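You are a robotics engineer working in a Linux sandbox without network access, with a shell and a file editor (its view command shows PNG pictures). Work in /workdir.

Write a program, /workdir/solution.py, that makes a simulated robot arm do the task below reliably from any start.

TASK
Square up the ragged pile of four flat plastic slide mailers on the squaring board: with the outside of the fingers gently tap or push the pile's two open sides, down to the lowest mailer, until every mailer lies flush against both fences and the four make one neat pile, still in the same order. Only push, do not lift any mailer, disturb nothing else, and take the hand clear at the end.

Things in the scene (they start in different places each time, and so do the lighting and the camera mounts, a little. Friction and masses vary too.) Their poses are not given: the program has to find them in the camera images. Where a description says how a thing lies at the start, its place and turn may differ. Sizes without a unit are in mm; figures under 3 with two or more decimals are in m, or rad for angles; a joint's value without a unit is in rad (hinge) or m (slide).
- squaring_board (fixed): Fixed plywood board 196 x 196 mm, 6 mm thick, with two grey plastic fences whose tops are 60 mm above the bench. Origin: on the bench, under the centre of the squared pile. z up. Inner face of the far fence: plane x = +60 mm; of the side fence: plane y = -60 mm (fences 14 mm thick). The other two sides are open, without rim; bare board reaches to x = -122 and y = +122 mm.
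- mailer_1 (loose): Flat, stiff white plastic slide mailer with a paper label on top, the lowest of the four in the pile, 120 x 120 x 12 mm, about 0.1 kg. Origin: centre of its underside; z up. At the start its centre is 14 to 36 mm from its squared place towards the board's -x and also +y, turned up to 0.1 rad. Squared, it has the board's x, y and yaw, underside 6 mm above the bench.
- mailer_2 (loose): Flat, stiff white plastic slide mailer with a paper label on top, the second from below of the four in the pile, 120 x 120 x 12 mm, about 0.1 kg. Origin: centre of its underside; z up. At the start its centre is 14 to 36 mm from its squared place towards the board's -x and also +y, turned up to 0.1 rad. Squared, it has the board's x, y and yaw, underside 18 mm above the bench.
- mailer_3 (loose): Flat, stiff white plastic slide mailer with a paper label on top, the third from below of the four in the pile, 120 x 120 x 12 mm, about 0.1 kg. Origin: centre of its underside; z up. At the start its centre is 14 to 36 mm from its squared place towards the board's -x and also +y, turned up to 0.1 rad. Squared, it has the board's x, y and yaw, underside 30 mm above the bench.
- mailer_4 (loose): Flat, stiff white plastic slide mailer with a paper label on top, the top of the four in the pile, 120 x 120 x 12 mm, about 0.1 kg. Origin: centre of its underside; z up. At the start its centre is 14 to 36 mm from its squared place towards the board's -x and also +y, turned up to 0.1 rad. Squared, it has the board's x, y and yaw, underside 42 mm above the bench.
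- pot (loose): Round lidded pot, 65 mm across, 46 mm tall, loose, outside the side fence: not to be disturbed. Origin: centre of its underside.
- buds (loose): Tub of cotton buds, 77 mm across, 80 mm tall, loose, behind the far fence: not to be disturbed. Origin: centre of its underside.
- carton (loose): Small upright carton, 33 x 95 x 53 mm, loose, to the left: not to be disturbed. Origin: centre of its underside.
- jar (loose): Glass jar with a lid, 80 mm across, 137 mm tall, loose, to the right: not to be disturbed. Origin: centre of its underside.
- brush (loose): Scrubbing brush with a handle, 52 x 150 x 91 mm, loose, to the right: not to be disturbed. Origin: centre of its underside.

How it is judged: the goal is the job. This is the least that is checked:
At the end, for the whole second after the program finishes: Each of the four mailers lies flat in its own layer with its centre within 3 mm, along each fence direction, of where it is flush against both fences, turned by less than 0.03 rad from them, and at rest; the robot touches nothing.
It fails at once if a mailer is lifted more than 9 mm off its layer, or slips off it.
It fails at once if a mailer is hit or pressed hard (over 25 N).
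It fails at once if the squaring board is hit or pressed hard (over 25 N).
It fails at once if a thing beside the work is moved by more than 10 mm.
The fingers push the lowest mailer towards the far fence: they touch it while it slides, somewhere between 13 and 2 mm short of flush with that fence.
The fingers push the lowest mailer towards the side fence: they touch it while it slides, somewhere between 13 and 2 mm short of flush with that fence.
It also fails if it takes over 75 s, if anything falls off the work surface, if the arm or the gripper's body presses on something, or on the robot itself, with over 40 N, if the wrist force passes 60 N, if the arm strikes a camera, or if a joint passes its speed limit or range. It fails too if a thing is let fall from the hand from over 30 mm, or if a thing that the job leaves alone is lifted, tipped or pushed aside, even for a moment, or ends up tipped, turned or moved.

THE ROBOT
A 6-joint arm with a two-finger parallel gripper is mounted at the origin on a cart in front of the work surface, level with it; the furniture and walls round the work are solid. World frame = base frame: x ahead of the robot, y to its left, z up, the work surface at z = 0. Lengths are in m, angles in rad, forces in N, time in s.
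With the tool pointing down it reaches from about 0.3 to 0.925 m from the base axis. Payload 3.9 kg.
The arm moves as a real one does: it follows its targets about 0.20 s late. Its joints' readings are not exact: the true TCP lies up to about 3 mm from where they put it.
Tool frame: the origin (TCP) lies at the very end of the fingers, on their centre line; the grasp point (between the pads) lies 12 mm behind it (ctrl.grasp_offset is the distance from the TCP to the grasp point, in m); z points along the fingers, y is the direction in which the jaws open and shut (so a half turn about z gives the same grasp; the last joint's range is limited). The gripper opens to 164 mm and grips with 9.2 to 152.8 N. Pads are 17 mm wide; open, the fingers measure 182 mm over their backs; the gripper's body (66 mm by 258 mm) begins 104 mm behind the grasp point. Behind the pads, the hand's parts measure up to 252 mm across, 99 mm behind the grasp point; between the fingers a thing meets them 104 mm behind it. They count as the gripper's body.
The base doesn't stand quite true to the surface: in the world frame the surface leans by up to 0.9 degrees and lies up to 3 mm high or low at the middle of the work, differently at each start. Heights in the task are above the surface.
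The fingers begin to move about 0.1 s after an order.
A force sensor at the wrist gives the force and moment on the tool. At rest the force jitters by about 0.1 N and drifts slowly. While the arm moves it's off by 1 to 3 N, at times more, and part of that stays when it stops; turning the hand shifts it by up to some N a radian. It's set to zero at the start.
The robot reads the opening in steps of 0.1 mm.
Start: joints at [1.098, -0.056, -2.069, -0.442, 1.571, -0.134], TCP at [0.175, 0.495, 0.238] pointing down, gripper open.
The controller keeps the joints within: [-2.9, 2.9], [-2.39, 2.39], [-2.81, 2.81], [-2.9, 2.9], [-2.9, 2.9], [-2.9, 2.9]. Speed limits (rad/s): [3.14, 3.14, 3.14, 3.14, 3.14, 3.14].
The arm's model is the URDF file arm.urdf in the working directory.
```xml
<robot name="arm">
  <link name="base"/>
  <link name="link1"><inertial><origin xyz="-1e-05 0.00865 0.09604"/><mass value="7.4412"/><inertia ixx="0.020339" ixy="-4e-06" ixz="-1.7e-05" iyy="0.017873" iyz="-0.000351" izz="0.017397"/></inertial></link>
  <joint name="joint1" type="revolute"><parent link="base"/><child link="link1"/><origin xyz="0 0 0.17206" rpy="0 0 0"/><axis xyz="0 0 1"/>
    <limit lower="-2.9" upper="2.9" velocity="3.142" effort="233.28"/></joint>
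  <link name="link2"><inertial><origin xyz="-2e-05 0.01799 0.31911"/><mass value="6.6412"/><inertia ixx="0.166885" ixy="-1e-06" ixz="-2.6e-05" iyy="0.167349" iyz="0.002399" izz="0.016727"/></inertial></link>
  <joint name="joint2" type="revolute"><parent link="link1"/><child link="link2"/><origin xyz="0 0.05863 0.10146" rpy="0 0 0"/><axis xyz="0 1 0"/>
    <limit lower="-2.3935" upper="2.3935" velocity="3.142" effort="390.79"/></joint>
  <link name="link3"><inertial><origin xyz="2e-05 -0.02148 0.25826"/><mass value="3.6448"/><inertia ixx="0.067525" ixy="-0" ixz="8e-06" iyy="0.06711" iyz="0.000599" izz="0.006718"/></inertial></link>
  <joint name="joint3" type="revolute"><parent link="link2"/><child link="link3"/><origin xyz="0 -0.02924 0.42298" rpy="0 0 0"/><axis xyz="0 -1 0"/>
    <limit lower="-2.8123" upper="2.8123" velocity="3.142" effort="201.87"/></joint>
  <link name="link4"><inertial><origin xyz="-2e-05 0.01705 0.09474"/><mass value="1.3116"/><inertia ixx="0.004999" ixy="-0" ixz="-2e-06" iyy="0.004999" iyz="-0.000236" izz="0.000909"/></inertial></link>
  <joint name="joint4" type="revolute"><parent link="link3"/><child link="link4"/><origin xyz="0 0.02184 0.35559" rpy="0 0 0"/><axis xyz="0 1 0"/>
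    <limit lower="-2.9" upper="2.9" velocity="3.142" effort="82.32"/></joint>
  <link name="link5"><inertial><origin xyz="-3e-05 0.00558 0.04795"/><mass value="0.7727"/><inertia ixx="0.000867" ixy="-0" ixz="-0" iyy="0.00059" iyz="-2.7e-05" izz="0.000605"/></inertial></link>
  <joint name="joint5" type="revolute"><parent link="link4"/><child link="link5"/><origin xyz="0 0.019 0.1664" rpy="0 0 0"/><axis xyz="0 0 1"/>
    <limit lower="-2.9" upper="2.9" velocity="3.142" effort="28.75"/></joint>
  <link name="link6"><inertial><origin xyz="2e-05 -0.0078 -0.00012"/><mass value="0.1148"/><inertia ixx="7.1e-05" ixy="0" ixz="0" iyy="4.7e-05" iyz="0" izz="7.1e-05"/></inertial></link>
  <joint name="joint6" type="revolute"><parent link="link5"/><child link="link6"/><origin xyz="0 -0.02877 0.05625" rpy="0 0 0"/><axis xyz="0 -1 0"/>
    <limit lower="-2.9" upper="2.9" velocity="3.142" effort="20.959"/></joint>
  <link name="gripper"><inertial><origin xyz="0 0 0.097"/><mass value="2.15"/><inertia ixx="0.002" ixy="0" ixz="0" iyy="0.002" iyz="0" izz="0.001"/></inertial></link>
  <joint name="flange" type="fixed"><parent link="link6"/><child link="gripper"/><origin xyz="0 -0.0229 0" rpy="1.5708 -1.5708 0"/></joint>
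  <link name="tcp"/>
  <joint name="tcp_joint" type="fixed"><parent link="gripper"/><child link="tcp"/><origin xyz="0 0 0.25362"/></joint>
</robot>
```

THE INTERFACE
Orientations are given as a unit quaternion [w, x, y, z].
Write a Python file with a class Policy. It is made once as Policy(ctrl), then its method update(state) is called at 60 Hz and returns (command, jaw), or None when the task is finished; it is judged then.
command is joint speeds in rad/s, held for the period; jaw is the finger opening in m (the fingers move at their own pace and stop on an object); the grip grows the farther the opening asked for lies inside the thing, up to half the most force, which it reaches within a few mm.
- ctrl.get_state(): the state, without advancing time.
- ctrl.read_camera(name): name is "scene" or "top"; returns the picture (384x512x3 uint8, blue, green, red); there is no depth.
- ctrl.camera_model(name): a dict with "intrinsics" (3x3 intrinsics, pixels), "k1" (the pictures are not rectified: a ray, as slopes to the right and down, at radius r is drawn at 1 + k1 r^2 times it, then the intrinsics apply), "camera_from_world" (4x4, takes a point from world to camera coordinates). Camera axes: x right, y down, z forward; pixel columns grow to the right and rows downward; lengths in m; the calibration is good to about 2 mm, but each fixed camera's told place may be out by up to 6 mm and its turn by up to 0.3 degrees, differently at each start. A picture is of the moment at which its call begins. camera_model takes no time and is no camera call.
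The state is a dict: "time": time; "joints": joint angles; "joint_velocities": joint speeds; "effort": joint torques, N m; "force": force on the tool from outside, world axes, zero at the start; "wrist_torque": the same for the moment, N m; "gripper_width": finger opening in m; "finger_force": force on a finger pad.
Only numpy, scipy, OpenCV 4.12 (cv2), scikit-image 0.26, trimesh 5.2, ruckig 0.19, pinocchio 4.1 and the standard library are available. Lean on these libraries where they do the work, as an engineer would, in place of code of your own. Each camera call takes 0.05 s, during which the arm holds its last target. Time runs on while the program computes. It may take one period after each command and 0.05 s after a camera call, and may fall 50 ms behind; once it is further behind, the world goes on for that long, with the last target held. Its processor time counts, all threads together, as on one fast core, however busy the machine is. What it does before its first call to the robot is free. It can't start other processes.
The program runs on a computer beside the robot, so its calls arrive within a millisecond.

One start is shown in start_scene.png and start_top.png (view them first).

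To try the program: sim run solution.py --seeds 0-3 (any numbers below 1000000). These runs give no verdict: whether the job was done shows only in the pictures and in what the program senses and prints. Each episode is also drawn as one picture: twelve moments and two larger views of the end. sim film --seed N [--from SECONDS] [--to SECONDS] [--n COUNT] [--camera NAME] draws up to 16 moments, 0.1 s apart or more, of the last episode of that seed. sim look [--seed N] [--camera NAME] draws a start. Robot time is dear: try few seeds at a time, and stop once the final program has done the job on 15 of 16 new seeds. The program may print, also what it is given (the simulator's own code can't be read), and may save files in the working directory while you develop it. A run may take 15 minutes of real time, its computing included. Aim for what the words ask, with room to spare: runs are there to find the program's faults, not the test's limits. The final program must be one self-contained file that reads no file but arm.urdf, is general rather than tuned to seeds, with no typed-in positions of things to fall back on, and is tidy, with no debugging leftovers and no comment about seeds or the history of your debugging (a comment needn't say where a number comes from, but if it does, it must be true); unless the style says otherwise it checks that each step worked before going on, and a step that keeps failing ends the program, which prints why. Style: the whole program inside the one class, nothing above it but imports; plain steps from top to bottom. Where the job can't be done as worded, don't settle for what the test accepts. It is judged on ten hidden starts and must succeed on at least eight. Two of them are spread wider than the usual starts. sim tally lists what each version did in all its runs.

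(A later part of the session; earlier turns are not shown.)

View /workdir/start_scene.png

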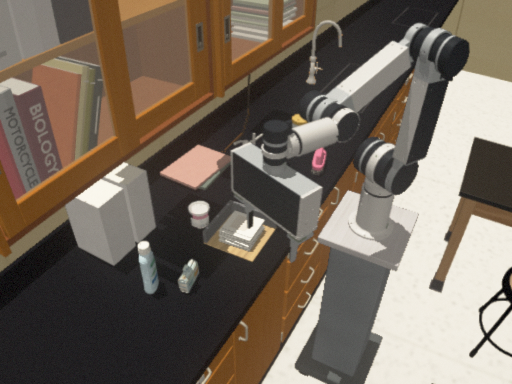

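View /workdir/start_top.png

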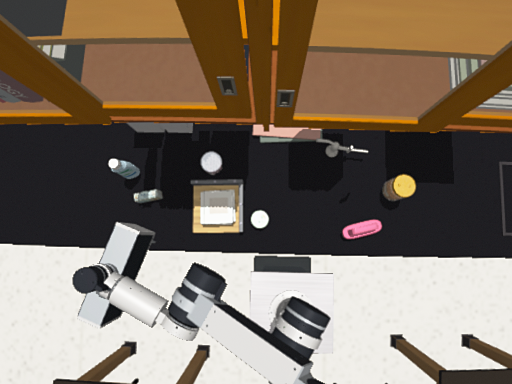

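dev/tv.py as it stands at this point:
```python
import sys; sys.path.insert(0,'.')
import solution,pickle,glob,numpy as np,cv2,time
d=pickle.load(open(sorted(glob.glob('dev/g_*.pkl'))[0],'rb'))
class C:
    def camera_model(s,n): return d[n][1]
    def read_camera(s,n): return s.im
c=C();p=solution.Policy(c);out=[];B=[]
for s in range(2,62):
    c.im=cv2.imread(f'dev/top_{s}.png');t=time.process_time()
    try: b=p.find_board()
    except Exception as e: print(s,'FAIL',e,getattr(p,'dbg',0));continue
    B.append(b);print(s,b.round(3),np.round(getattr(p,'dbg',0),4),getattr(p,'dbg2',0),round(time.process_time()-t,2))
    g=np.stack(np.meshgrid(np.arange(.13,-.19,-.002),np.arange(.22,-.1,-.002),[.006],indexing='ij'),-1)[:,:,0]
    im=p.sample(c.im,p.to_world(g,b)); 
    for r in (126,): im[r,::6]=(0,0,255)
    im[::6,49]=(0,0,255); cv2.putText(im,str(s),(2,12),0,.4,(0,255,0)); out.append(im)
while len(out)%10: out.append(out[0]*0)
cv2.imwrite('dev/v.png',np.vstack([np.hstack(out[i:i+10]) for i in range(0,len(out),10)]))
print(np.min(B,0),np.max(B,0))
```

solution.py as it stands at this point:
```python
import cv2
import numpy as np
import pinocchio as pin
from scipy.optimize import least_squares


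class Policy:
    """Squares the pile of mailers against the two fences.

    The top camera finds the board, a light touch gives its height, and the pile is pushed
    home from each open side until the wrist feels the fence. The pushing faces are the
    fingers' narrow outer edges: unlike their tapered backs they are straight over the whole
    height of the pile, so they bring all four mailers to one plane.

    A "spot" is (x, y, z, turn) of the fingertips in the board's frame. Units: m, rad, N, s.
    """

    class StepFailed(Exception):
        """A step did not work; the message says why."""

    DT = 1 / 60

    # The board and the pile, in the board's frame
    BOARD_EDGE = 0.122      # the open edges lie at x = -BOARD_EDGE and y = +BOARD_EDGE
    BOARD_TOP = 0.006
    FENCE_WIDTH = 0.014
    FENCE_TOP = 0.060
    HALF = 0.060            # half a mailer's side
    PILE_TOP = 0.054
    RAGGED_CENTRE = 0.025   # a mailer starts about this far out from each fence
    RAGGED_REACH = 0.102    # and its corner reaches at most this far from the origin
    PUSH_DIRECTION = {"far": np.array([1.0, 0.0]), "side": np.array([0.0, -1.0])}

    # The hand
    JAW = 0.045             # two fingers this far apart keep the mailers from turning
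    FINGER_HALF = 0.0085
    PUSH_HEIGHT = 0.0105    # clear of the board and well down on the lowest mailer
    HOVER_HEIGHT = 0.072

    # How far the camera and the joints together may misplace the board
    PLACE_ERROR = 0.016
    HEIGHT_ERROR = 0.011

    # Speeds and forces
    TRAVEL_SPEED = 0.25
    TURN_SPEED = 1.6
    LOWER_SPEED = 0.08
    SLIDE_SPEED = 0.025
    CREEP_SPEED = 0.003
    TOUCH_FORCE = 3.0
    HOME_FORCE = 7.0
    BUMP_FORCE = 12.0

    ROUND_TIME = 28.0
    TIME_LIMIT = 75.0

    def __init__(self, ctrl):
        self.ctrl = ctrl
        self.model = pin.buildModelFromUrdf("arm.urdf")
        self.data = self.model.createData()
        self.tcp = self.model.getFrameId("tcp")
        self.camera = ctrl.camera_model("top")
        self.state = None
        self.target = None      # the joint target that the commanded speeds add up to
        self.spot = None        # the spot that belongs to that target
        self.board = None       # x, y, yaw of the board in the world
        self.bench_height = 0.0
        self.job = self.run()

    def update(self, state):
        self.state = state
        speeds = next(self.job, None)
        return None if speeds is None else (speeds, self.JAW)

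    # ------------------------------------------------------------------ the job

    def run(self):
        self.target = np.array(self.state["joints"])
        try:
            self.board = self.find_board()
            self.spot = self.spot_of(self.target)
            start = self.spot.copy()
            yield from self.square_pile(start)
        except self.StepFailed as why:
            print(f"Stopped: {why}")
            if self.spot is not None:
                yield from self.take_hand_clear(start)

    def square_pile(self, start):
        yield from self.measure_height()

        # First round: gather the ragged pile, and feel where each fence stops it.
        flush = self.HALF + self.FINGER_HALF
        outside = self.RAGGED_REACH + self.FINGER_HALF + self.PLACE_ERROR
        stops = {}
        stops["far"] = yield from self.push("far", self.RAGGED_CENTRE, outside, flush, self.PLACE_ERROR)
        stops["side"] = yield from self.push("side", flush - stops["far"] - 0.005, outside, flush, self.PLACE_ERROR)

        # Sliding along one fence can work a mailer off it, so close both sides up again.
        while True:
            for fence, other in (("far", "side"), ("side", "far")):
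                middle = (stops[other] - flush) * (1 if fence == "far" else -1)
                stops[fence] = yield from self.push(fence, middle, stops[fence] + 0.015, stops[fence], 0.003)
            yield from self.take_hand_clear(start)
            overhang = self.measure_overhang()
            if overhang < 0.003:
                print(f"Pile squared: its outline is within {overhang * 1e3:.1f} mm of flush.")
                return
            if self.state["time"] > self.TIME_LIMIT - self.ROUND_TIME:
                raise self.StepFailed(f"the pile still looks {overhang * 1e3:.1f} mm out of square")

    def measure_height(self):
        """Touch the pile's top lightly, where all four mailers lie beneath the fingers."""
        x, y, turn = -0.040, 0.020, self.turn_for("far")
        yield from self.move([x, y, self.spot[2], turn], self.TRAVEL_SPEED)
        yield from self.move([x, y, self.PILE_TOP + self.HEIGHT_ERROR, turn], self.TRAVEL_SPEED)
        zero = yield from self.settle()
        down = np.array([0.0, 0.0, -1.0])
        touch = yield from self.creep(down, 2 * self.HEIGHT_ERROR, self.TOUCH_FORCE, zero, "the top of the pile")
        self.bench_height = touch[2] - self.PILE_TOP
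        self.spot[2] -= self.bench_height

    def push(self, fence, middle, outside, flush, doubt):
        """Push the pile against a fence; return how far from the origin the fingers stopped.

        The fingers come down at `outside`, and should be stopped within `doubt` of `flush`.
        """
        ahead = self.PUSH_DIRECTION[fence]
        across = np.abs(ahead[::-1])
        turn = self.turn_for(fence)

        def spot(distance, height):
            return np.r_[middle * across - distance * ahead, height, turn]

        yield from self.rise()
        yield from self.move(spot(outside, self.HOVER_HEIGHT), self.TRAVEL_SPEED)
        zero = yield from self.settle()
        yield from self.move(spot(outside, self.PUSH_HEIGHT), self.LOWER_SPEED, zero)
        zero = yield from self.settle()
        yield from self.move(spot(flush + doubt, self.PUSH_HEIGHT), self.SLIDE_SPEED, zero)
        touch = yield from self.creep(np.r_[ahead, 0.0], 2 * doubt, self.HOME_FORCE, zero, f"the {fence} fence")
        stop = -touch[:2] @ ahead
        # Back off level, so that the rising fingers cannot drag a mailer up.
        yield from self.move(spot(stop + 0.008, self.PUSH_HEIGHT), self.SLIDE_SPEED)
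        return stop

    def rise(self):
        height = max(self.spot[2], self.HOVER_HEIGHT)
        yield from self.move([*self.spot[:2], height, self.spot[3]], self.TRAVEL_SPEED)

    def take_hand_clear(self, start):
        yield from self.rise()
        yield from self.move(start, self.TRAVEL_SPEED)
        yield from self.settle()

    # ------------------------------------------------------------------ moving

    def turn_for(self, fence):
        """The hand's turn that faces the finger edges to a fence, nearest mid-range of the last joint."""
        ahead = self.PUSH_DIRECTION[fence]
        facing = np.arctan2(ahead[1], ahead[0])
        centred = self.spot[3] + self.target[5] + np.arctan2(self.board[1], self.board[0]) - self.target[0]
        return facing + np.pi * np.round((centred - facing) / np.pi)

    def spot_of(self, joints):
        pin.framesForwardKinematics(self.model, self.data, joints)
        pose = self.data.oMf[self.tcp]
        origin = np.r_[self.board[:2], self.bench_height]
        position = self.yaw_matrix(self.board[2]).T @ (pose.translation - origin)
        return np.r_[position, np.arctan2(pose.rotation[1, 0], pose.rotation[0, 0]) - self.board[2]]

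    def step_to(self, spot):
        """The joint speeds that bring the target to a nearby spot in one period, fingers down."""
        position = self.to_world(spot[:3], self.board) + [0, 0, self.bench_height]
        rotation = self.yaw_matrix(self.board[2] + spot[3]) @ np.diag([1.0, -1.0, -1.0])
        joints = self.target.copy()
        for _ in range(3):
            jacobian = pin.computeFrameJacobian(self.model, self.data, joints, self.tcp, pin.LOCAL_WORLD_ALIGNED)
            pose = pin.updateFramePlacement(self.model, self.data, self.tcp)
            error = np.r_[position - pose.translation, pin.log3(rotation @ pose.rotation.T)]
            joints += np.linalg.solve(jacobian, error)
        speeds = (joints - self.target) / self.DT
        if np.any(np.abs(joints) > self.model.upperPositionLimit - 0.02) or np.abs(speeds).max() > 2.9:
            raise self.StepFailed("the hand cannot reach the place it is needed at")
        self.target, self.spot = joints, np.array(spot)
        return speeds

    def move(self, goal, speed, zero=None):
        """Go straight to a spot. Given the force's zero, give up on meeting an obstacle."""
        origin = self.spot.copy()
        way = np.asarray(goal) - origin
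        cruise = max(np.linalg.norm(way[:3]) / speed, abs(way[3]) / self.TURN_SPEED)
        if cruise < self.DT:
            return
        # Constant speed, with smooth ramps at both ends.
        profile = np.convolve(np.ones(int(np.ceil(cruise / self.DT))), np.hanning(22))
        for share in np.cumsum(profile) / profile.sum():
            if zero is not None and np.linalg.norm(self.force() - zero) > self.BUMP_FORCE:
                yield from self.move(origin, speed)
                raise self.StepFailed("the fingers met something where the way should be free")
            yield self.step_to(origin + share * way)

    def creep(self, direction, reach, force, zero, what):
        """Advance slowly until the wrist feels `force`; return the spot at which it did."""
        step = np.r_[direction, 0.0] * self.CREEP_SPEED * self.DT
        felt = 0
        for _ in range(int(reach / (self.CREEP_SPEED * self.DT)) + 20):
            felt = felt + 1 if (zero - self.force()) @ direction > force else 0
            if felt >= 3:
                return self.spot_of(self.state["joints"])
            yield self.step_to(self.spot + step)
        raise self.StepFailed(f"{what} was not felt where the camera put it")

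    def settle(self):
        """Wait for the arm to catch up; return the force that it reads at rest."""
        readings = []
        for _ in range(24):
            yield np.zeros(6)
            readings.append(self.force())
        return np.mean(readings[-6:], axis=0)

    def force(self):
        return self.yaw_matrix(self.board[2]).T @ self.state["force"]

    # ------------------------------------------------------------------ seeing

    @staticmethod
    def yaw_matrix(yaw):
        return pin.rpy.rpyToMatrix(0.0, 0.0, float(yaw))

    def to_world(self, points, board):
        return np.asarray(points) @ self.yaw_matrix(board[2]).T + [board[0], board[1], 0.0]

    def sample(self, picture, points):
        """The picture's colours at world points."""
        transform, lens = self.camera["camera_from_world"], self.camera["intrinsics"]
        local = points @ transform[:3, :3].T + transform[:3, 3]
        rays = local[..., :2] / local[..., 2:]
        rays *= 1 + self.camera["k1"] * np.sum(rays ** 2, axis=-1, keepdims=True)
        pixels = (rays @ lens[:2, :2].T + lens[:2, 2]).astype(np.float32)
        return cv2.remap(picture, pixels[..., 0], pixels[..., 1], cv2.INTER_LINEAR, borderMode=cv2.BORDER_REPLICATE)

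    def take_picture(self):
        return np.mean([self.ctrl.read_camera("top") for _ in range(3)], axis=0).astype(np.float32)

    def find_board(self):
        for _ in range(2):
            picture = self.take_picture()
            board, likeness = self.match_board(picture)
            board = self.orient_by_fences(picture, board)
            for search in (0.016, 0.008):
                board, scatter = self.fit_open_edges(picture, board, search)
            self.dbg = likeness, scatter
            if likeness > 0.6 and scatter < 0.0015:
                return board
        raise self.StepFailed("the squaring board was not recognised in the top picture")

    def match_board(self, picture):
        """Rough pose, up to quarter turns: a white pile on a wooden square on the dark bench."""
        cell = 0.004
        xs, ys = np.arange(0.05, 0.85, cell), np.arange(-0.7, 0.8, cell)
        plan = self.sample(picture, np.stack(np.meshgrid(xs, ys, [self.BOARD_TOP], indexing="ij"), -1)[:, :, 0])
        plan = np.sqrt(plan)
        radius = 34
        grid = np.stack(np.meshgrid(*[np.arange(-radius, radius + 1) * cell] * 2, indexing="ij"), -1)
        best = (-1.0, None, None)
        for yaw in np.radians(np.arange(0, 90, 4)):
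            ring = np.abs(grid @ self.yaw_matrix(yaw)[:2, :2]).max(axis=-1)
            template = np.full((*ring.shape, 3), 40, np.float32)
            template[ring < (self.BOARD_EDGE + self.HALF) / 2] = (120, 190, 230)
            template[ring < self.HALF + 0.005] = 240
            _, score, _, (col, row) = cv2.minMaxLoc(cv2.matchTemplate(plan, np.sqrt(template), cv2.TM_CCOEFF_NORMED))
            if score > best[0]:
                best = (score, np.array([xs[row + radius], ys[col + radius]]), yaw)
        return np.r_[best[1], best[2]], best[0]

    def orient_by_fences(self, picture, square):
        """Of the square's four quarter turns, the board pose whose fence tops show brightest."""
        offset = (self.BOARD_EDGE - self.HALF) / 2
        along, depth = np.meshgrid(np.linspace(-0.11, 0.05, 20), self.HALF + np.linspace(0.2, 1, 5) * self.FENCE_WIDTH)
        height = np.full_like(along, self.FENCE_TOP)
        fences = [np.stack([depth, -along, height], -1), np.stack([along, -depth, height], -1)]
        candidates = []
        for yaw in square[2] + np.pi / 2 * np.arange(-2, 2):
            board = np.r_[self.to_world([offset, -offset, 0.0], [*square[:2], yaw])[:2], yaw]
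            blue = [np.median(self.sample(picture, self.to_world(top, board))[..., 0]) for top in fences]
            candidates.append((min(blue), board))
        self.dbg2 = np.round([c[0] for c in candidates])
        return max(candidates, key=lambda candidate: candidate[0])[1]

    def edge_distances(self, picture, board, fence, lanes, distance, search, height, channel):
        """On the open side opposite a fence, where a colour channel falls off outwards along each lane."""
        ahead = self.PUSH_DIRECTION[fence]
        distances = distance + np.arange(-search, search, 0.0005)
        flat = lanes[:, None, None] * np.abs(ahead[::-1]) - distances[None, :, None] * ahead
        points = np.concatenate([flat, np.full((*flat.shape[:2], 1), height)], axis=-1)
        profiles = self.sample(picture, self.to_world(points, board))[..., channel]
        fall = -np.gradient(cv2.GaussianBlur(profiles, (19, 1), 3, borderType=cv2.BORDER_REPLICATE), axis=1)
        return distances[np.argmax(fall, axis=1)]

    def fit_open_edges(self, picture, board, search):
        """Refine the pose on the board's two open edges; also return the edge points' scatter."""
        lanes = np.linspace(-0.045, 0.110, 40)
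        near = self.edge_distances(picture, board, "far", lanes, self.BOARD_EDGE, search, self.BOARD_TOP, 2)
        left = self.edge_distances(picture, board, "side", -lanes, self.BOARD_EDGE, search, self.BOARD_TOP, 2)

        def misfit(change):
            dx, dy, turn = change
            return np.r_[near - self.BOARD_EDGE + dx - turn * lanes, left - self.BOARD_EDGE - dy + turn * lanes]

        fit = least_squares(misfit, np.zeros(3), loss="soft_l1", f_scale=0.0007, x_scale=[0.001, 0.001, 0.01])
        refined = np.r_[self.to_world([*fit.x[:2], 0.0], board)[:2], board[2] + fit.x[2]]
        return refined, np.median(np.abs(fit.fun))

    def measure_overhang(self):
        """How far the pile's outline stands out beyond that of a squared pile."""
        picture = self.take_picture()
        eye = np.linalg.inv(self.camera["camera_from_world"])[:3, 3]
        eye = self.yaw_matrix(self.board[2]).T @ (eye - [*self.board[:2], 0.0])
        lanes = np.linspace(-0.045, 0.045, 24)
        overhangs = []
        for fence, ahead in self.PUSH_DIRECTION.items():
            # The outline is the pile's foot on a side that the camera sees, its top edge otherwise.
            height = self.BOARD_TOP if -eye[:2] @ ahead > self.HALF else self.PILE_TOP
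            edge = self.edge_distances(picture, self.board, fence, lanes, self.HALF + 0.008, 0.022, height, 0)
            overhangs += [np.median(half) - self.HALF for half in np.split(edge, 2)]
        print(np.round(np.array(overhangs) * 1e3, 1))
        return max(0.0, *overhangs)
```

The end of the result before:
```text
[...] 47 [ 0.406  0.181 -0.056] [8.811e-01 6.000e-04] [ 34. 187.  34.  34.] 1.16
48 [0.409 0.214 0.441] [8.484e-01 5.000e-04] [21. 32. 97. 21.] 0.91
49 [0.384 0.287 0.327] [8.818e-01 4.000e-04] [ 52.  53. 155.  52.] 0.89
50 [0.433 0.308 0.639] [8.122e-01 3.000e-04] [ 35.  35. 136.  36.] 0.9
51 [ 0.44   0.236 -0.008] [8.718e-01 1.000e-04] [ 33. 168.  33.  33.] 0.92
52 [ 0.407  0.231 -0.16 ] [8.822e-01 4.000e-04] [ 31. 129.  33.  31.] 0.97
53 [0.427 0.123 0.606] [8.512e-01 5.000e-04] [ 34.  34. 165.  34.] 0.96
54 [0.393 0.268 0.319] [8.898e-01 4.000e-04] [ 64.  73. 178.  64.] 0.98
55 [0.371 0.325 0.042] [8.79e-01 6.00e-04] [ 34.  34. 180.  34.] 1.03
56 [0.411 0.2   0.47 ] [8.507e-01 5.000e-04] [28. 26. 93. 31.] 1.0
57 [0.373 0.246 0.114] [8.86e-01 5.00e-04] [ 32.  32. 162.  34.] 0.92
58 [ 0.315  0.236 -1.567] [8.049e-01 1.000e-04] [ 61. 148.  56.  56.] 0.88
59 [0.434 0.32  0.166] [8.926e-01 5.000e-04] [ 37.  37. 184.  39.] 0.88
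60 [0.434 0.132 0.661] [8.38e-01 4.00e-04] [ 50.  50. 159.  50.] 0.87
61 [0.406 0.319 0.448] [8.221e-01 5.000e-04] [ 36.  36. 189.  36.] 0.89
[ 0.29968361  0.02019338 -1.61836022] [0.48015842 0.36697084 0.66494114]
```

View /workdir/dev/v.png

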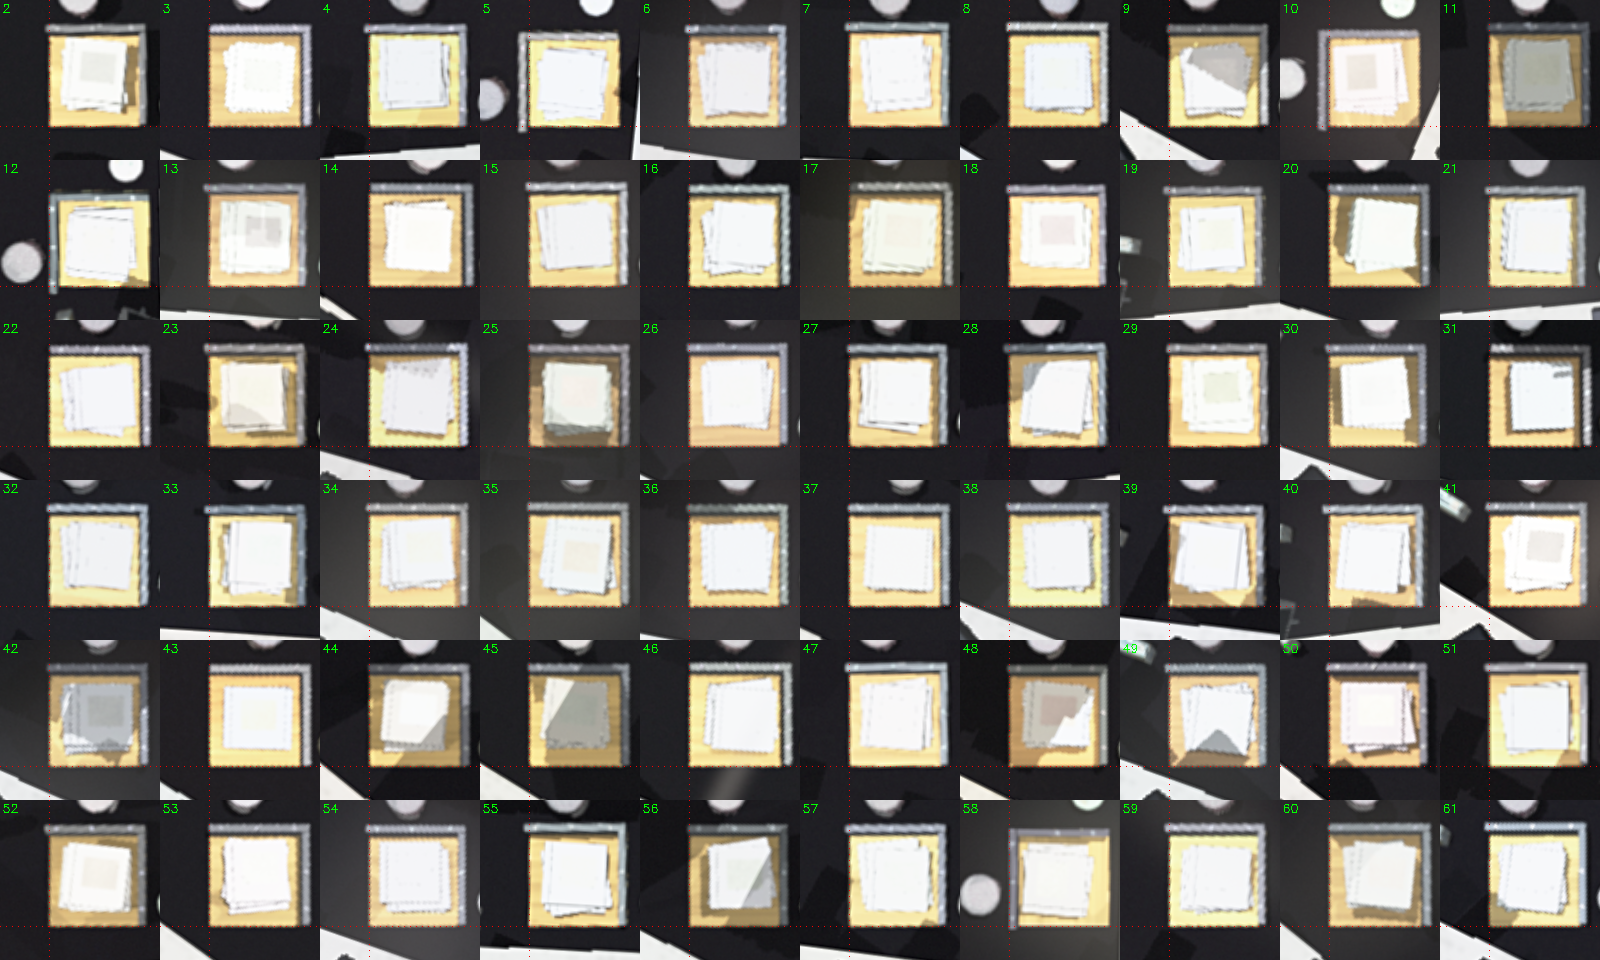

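```bash
cd /workdir; python - <<'E'
s=open('solution.py').read()
a=s.index("    def find_board(self):"); b=s.index("    def match_board")
s=s[:a]+'''    @staticmethod
    def woodiness(picture):
        """High on plywood, in light or shade; near zero on the mailers, fences and bench."""
        blue, red = picture[..., 0], picture[..., 2]
        return (red - blue) / (red + blue + 60)

    def find_board(self):
        """The board's x, y and yaw in the world."""
        offset = (self.BOARD_EDGE - self.HALF) / 2
        for _ in range(2):
            picture = self.take_picture()
            centre, angle, likeness = self.match_square(picture)
            # The square fits in every quarter turn; the fences tell which is the true one.
            candidates = []
            for yaw in angle + np.pi / 2 * np.arange(-2, 2):
                board = np.r_[self.to_world([offset, -offset, 0.0], [*centre, yaw])[:2], yaw]
                for search in (0.024, 0.008):
                    board, scatter = self.fit_open_edges(picture, board, search)
                candidates.append((self.fence_brightness(picture, board), scatter, board))
            _, scatter, board = max(candidates, key=lambda candidate: candidate[0])
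            self.dbg = likeness, scatter*1e3; self.dbg2 = np.round([c[0] for c in candidates])
            if likeness > 0.6 and scatter < 0.0015:
                return board
        raise self.StepFailed("the squaring board was not recognised in the top picture")

'''+s[b:]
s=s.replace('''    def match_board(self, picture):
        """Rough pose, up to quarter turns: a white pile on a wooden square on the dark bench."""''','''    def match_square(self, picture):
        """Rough centre, angle and likeness of a white pile on a wooden square on the dark bench."""''')
s=s.replace("best = (-1.0, None, None)","best = (None, None, -1.0)").replace('''if score > best[0]:
                best = (score, np.array([xs[row + radius], ys[col + radius]]), yaw)
        return np.r_[best[1], best[2]], best[0]''','''if score > best[2]:
                best = ((xs[row + radius], ys[col + radius]), yaw, score)
        return best''')
s=s.replace("cell = 0.004","cell = 0.005").replace("radius = 34","radius = 27").replace("np.arange(0, 90, 4)","np.arange(0, 90, 5)")
a=s.index("    def orient_by_fences"); b=s.index("    def edge_distances")
s=s[:a]+'''    def fence_brightness(self, picture, board):
        """The blue level of the dimmer of the two strips where this pose puts the fence tops."""
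        along, depth = np.meshgrid(np.linspace(-0.11, 0.05, 20), self.HALF + np.linspace(0.2, 0.8, 5) * self.FENCE_WIDTH)
        height = np.full_like(along, self.FENCE_TOP)
        strips = np.stack([depth, -along, height], -1), np.stack([along, -depth, height], -1)
        return min(np.median(self.sample(picture, self.to_world(strip, board))[..., 0]) for strip in strips)

'''+s[b:]
s=s.replace('''def edge_distances(self, picture, board, fence, lanes, distance, search, height, channel):
        """On the open side opposite a fence, where a colour channel falls off outwards along each lane."""''','''def edge_distances(self, levels, board, fence, lanes, distance, search, height):
        """On the open side opposite a fence, where a grey picture falls off outwards along each lane."""''')
s=s.replace("self.sample(picture, self.to_world(points, board))[..., channel]","self.sample(levels, self.to_world(points, board))")
s=s.replace('''        near = self.edge_distances(picture, board, "far", lanes, self.BOARD_EDGE, search, self.BOARD_TOP, 2)
        left = self.edge_distances(picture, board, "side", -lanes, self.BOARD_EDGE, search, self.BOARD_TOP, 2)''','''        wood = self.woodiness(picture)
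        near = self.edge_distances(wood, board, "far", lanes, self.BOARD_EDGE, search, self.BOARD_TOP)
        left = self.edge_distances(wood, board, "side", -lanes, self.BOARD_EDGE, search, self.BOARD_TOP)''')
s=s.replace('''        picture = self.take_picture()
        eye =''','''        wood = self.woodiness(self.take_picture())
        eye =''').replace("self.edge_distances(picture, self.board, fence, lanes, self.HALF + 0.008, 0.022, height, 0)","self.edge_distances(-wood, self.board, fence, lanes, self.HALF + 0.018, 0.030, height)")
s=s.replace('''left - self.BOARD_EDGE - dy + turn * lanes]''','''left - self.BOARD_EDGE - dy + turn * lanes]''')
open('solution.py','w').write(s)
E
python dev/tv.py
```

View /workdir/dev/v.png

```text
2 [ 0.449  0.165 -0.066] [0.8836 0.4342] [ 33. 160.  34.  33.] 0.74
3 [0.44  0.035 0.338] [0.863  0.4404] [ 37.  37. 209.  37.] 0.61
4 [ 0.339  0.26  -0.074] [0.8753 0.3775] [ 32. 147.  36.  32.] 0.64
5 [0.36  0.318 0.086] [0.8798 0.4526] [ 34.  34. 191.  38.] 0.58
6 [0.407 0.217 0.129] [0.9116 0.4142] [ 54.  64. 132.  54.] 0.93
7 [0.403 0.261 0.041] [0.8943 0.2849] [ 35.  56. 149.  35.] 0.93
8 [0.44  0.295 0.525] [0.8504 0.4351] [ 35.  51. 199.  35.] 0.7
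9 [0.391 0.186 0.476] [0.8577 0.4149] [ 33.  33. 120.  34.] 0.56
10 [0.371 0.283 0.398] [0.8565 0.4081] [ 57.  64. 166.  57.] 0.58
11 [ 0.41   0.087 -0.156] [0.9031 0.4253] [25. 89. 32. 25.] 0.56
12 [ 0.357  0.368 -0.059] [0.7934 0.4774] [ 32.  33. 159.  34.] 0.56
13 [0.398 0.255 0.067] [0.9153 0.4331] [ 53.  62. 152.  53.] 0.55
14 [0.417 0.035 0.588] [0.8807 0.3725] [ 34.  34. 138.  47.] 0.57
15 [ 0.448  0.164 -0.125] [0.8554 0.3278] [ 63. 194.  53.  53.] 0.56
16 [0.433 0.055 0.127] [0.8665 0.5657] [ 36.  36. 188.  36.] 0.57
17 [0.45  0.03  0.162] [0.8907 0.4636] [ 48.  55. 147.  49.] 0.57
18 [ 0.413  0.148 -0.092] [0.8868 0.4979] [ 35. 178.  36.  35.] 0.55
19 [ 0.363  0.314 -0.101] [0.9206 0.5074] [ 62. 155.  53.  53.] 0.56
20 [0.412 0.144 0.295] [0.8629 0.4011] [ 38.  39. 143.  38.] 0.55
21 [ 0.35   0.234 -0.116] [0.8565 0.5708] [ 70. 165.  60.  60.] 0.56
22 [0.426 0.049 0.373] [0.8839 0.3181] [ 34.  35. 178.  34.] 0.54
23 [ 0.477  0.294 -0.102] [0.8745 0.5108] [ 30. 153.  36.  30.] 0.56
24 [0.397 0.218 0.258] [0.8726 0.4666] [ 37.  37. 129.  38.] 0.55
25 [0.45  0.09  0.124] [0.8403 0.5124] [ 45.  47. 142.  45.] 0.56
26 [0.451 0.209 0.442] [0.9001 0.4464] [ 48.  50. 175.  48.] 0.55
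27 [0.477 0.171 0.086] [0.8758 0.5163] [ 32.  32. 177.  34.] 0.57
28 [ 0.387  0.283 -0.123] [0.8782 0.3705] [ 34. 110.  25.  24.] 0.58
29 [0.422 0.167 0.053] [0.9045 0.7056] [ 32.  32. 153.  33.] 0.55
30 [0.405 0.26  0.312] [0.8825 0.3353] [ 54.  58. 162.  54.] 0.54
31 [0.438 0.022 0.227] [0.8546 0.4874] [33. 33. 95. 33.] 0.58
32 [0.436 0.176 0.107] [0.8837 0.4939] [ 38.  38. 193.  39.] 0.6
33 [0.355 0.237 0.047] [0.9144 0.3619] [ 35.  35. 155.  39.] 0.55
34 [0.408 0.221 0.416] [0.878  0.3793] [ 64.  72. 174.  64.] 0.54
35 [0.444 0.257 0.631] [0.888  0.1474] [ 57.  73. 164.  57.] 0.55
36 [0.401 0.157 0.176] [0.9027 0.4343] [ 53.  59. 130.  53.] 0.55
37 [0.433 0.152 0.411] [0.8887 0.3882] [ 34.  35. 179.  34.] 0.59
38 [0.369 0.191 0.363] [0.8892 0.4888] [ 54.  60. 161.  54.] 0.59
39 [0.378 0.284 0.101] [0.8915 0.5395] [ 25.  24. 166.  25.] 0.62
40 [ 0.365  0.317 -0.146] [0.8774 0.5011] [ 55. 188.  53.  53.] 0.61
41 [0.359 0.324 0.526] [0.8679 0.43  ] [ 40.  56. 174.  40.] 0.59
42 [0.397 0.216 0.391] [0.8869 0.3428] [ 47.  57. 112.  47.] 0.59
43 [0.451 0.102 0.564] [0.8632 0.1172] [ 33.  33. 193.  33.] 0.56
44 [0.424 0.164 0.665] [0.8233 0.3739] [ 24.  24. 112.  31.] 0.74
45 [0.395 0.174 0.532] [0.8511 0.4392] [ 23.  23. 102.  33.] 0.9
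46 [0.462 0.078 0.375] [0.8626 0.5379] [ 35.  68. 184.  35.] 0.91
47 [ 0.404  0.184 -0.056] [0.8858 0.4942] [ 34.  39. 171.  34.] 0.93
48 [0.405 0.216 0.442] [0.8482 0.4564] [21. 31. 99. 21.] 0.88
49 [0.382 0.289 0.329] [0.8807 0.4729] [ 51.  53. 174.  51.] 0.57
50 [0.43  0.309 0.639] [0.8131 0.1428] [ 34.  35. 168.  36.] 0.54
51 [ 0.437  0.24  -0.005] [0.8876 0.0214] [ 34.  42. 165.  34.] 0.56
52 [ 0.405  0.234 -0.158] [0.8835 0.4747] [ 30. 134.  33.  30.] 0.55
53 [0.423 0.123 0.606] [0.8491 0.4765] [ 34.  34. 169.  34.] 0.56
54 [0.391 0.27  0.32 ] [0.8895 0.3731] [ 64.  73. 185.  64.] 0.55
55 [0.368 0.328 0.042] [0.8819 0.3138] [ 33.  33. 155.  34.] 0.56
56 [0.407 0.201 0.474] [0.8475 0.4409] [29. 29. 98. 31.] 0.55
57 [0.37  0.249 0.113] [0.883  0.3707] [ 32.  33. 185.  31.] 0.55
58 [0.358 0.237 0.003] [0.8159 0.0913] [ 62.  73. 149.  62.] 0.54
59 [0.431 0.323 0.167] [0.8947 0.4784] [ 38.  38. 192.  38.] 0.55
60 [0.431 0.132 0.661] [0.8364 0.1775] [ 50.  49. 156.  50.] 0.55
61 [0.402 0.321 0.449] [0.8239 0.4606] [ 36.  53. 209.  36.] 0.55
[ 0.33874739  0.02226594 -0.15787385] [0.47747099 0.36826545 0.66532217]
```

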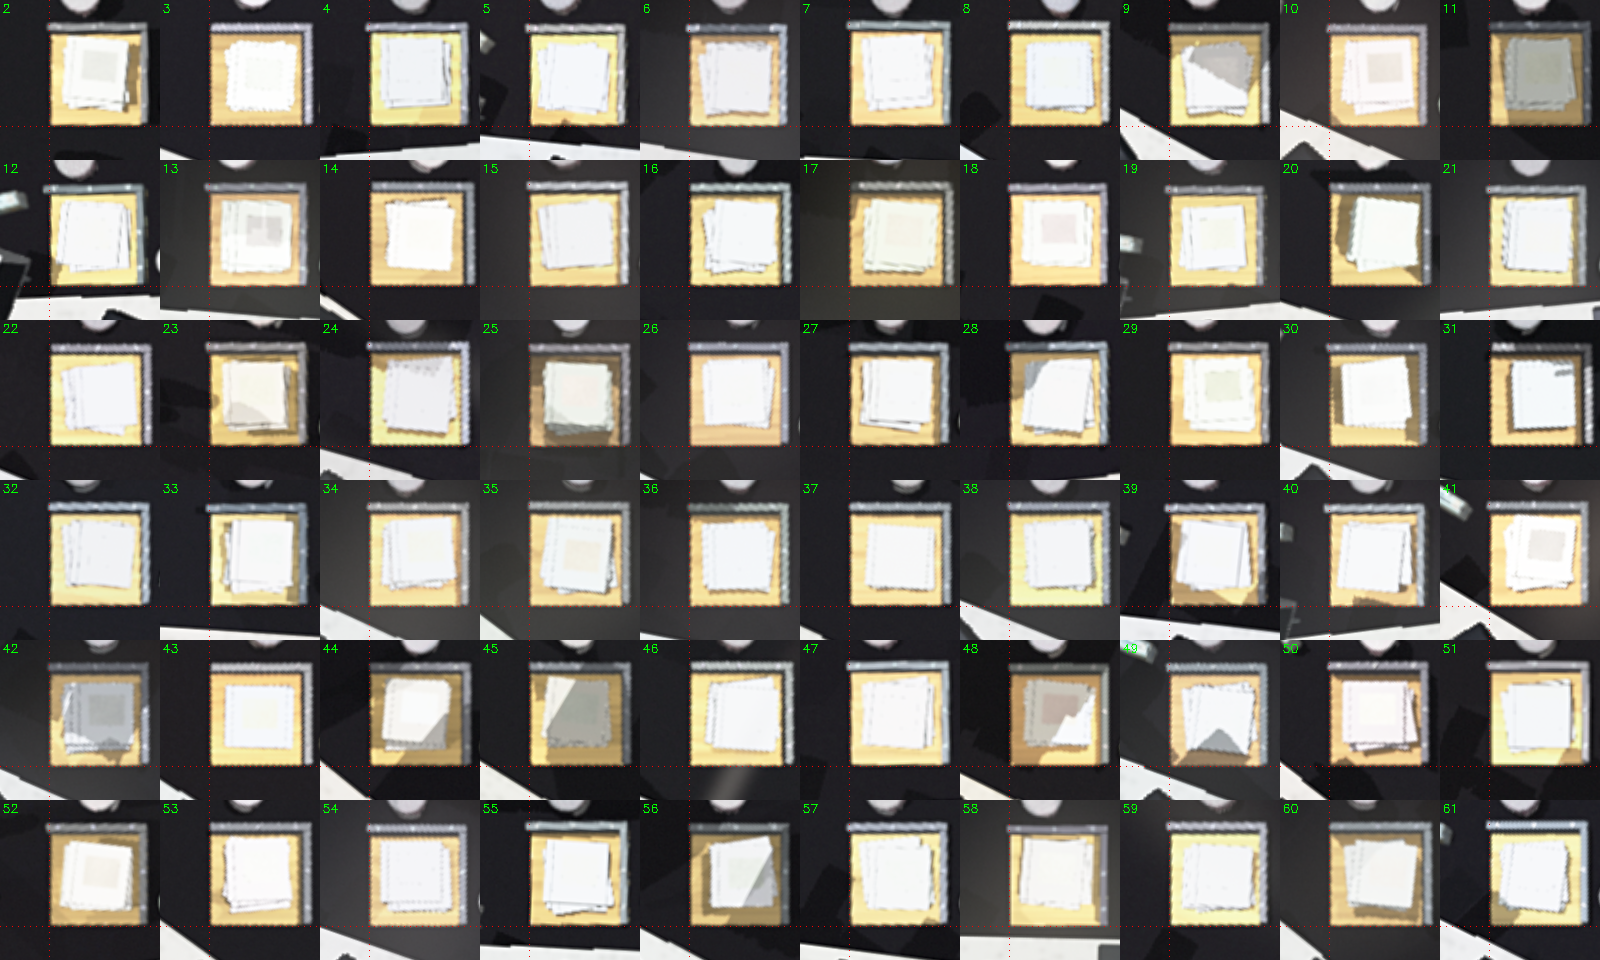

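```bash
cd /workdir; python - <<'E'
s=open('solution.py').read()
s=s.replace('''                for search in (0.024, 0.008):
                    board, scatter = self.fit_open_edges(picture, board, search)
''','''                # Colour finds the edges safely among the shadows; brightness then places them exactly.
                board, _ = self.fit_open_edges(self.woodiness(picture), board, 0.024)
                board, scatter = self.fit_open_edges(picture[..., 2], board, 0.008)
''').replace("def fit_open_edges(self, picture, board","def fit_open_edges(self, levels, board").replace('''        wood = self.woodiness(picture)
        near = self.edge_distances(wood,''','''        near = self.edge_distances(levels,''').replace("left = self.edge_distances(wood,","left = self.edge_distances(levels,")
open('solution.py','w').write(s)
E
python dev/tv.py | awk 'NR%6==0'
cat > dev/kin.py <<'E'
import sys; sys.path.insert(0,'.')
import solution,numpy as np,itertools
class C:
    def camera_model(s,n): return None
for b in itertools.product((.33,.5),(-.03,.4),(-.3,.85)):
    p=solution.Policy(C()); p.find_board=lambda:np.array(b); p.measure_overhang=lambda:0
    q=np.array([1.098,-0.056,-2.069,-0.442,1.571,-0.134]);Q=[q]*12;V=[];t=0
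    while 1:
        F=np.zeros(3)
        if p.board is not None:
            s=p.spot_of(Q[-12]); 
            if -.06<s[0]<.06 and abs(s[1])<.06 and s[2]>.04: F[2]=max(0,.054-s[2])*1e4
            elif s[2]<.02 and abs(s[1])<.04: F[0]=-max(0,s[0]+.0685)*1e4
            elif s[2]<.02: F[1]=max(0,.0685-s[1])*1e4
            F=p.yaw_matrix(b[2])@F
        r=p.update(dict(time=t,joints=Q[-12],force=F))
        if r is None: break
        Q.append(Q[-1]+r[0]/60);V.append(r[0]);t+=1/60
    Q=np.array(Q);V=np.array(V);print(b,round(t,1),Q.min(0).round(2),Q.max(0).round(2),np.abs(V).max(0).round(2),np.abs(np.diff(V,axis=0)*60).max(0).round(1))
E
python dev/kin.py
cat > dev/mk.py <<'E'
s=open('solution.py').read().replace('class Policy:','class Base:')
s+='''
import pickle,time
class Policy(Base):
    def __init__(s,c):
        super().__init__(c); s.log=[]; s.marks=[]
    def creep(s,d,reach,force,zero,what):
        t0=s.state['time']
        r=yield from super().creep(d,reach,force,zero,what)
        print(what,'t %.1f-%.1f'%(t0,s.state['time']),(r[:3]*1e3).round(1),'F',(s.force()-zero).round(1)); s.marks.append((what,t0,s.state['time'],zero)); return r
    def update(s,st):
        r=super().update(st)
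        if s.spot is not None: s.log.append((st['time'],*s.spot,*s.spot_of(st['joints']),*s.force(),*(s.yaw_matrix(s.board[2]).T@st['wrist_torque']),s.bench_height))
        if r is None:
            tag='%d_%d'%(s.board[0]*1e3,s.board[1]*1e3); print('board',s.board.round(3),'h',round(s.bench_height,4),tag)
            if 1:
                for k in range(1):
                    pickle.dump(dict(log=np.array(s.log),marks=s.marks,board=s.board,h=s.bench_height,cams={n:s.ctrl.camera_model(n) for n in ('top','scene')},ims={n:np.mean([s.ctrl.read_camera(n) for _ in range(2)],0) for n in ('top','scene')}),open('dev/r_%s.pkl'%tag,'wb'))
        return r
'''
open('dev/w.py','w').write(s)
E
```

```text
7 [0.406 0.258 0.041] [0.8943 0.7314] [ 35.  38. 168.  35.] 0.92
13 [0.4   0.253 0.068] [0.9153 0.5062] [ 53.  62. 153.  53.] 0.67
19 [ 0.365  0.311 -0.103] [0.9206 0.5308] [ 63. 139.  53.  53.] 1.03
25 [0.451 0.089 0.125] [0.8403 0.5778] [ 46.  47. 141.  46.] 0.95
31 [0.442 0.02  0.228] [0.8546 0.5196] [33. 34. 96. 33.] 0.82
37 [0.437 0.151 0.411] [0.8887 0.3045] [ 35.  35. 179.  35.] 0.89
43 [0.454 0.101 0.566] [0.8632 0.2951] [ 33.  33. 192.  33.] 0.86
49 [0.384 0.287 0.328] [0.8807 0.3229] [ 51.  53. 173.  50.] 1.05
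55 [0.371 0.325 0.042] [0.8819 0.5369] [ 33.  33. 186.  34.] 0.96
61 [0.406 0.319 0.449] [0.8239 0.3189] [ 35.  35. 209.  36.] 0.67
Stopped: the hand cannot reach the place it is needed at
(0.33, -0.03, -0.3) 6.0 [-0.24 -0.78 -2.79 -0.73  1.57 -0.13] [ 1.1  -0.06 -2.07 -0.09  1.57  0.14] [0.87 1.1  0.67 1.75 0.01 0.4 ] [  4.5  66.2  39.  105.2   0.7   2.4]
Stopped: the hand cannot reach the place it is needed at
(0.33, -0.03, 0.85) 6.3 [-0.4  -0.84 -2.79 -0.68  1.57 -1.25] [ 1.1  -0.06 -2.07 -0.04  1.57 -0.13] [0.93 1.03 0.67 1.69 0.01 0.76] [  4.4  61.6  39.7 101.3   0.7   3.4]
Pile squared: its outline is within 0.0 mm of flush.
(0.33, 0.4, -0.3) 46.2 [ 0.8  -0.07 -2.46 -1.31  1.57 -0.47] [ 1.1   0.59 -2.01 -0.44  1.57  1.29] [0.46 0.8  0.46 0.98 0.01 1.68] [2.7 4.9 2.8 5.8 0.7 9.6]
Pile squared: its outline is within 0.0 mm of flush.
(0.33, 0.4, 0.85) 45.8 [ 0.72 -0.17 -2.74 -1.52  1.57 -1.55] [ 1.1   0.47 -2.07 -0.43  1.57 -0.06] [0.51 1.   0.63 1.2  0.01 1.75] [2.9 6.1 3.6 7.2 0.7 9.9]
Pile squared: its outline is within 0.0 mm of flush.
(0.5, -0.03, -0.3) 49.0 [-0.19 -0.39 -2.75 -1.53  1.57 -1.34] [ 1.1   0.47 -2.07 -0.35  1.57  0.2 ] [0.63 1.07 0.58 1.3  0.01 1.48] [2.5 6.6 3.4 7.7 0.7 8.4]
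Pile squared: its outline is within 0.0 mm of flush.
(0.5, -0.03, 0.85) 49.0 [-0.44 -0.45 -2.7  -1.49  1.57 -1.29] [ 1.1   0.4  -2.07 -0.32  1.57  0.67] [0.66 1.03 0.51 1.24 0.01 1.89] [ 3.2  6.3  3.   7.4  0.7 10.8]
Pile squared: its outline is within 0.0 mm of flush.
(0.5, 0.4, -0.3) 47.1 [ 0.63 -0.06 -2.16 -1.13  1.57 -0.64] [ 1.1   0.75 -1.65 -0.42  1.57  1.06] [0.44 0.57 0.42 0.71 0.01 1.63] [2.6 3.5 2.5 4.2 0.7 9.3]
Pile squared: its outline is within 0.0 mm of flush.
(0.5, 0.4, 0.85) 46.8 [ 0.52 -0.06 -2.41 -1.28  1.57 -0.33] [ 1.1   0.59 -1.89 -0.44  1.57  1.48] [0.47 0.64 0.69 0.78 0.01 1.81] [ 2.7  3.9  4.   4.7  0.7 10.3]
```

```bash
cd /workdir; cat > dev/dist.py <<'E'
import sys; sys.path.insert(0,'.')
import solution,pickle,glob,numpy as np,cv2
fs=sorted(glob.glob('dev/g_*.pkl'));d=pickle.load(open(fs[0],'rb'));d2=pickle.load(open(fs[1],'rb'))
class C:
    def camera_model(s,n): return d[n][1]
    def read_camera(s,n): return s.im
c=C();p=solution.Policy(c);ref=cv2.cvtColor(d['top'][0],6)
P=[(258,272),(330,272),(328,146),(125,180),(336,345)]
def reg(im):
    g=cv2.cvtColor(im,6);A=[];B=[]
    for x,y in P:
        t=ref[y-11:y+12,x-13:x+14];r=cv2.matchTemplate(g[y-36:y+37,x-38:x+39],t,cv2.TM_CCOEFF_NORMED);_,v,_,l=cv2.minMaxLoc(r)
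        A.append((x+l[0]-25,y+l[1]-25));B.append((x,y))
    M,inl=cv2.estimateAffinePartial2D(np.float32(A),np.float32(B),ransacReprojThreshold=2.)
    return cv2.warpAffine(im,M,(512,384)),inl.sum()
c.im,n=reg(d2['top'][0]);print(p.find_board(),n); p.camera=d2['top'][1];c.im=d2['top'][0];print(p.find_board());p.camera=d['top'][1]
R=[]
for s in range(2,62):
    c.im,n=reg(cv2.imread(f'dev/top_{s}.png'));b=p.find_board()
    f=lambda x,y:np.hypot(*p.to_world([x,y,0],b)[:2])
    R.append((s,n,*b,f(0,0),f(-.127,.025),f(-.0685,.025),f(-.0685,0),f(0,.0685),f(0,.127),b[2]-np.arctan2(b[1],b[0])))
R=np.array(R);np.save('dev/dist.npy',R);np.set_printoptions(suppress=True,linewidth=150,precision=3);print(R[np.argsort(R[:,8])]);print(R.min(0),R.max(0))
E
python dev/dist.py
```

```text
[ 0.4741757   0.14236557 -0.13387705] 4
[ 0.48202897  0.13598482 -0.13873812]
Traceback (most recent call last):
  File "/workdir/dev/dist.py", line 19, in <module>
    c.im,n=reg(cv2.imread(f'dev/top_{s}.png'));b=p.find_board()
                                                 ~~~~~~~~~~~~^^
  File "/workdir/solution.py", line 270, in find_board
    raise self.StepFailed("the squaring board was not recognised in the top picture")
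solution.Policy.StepFailed: the squaring board was not recognised in the top picture
```

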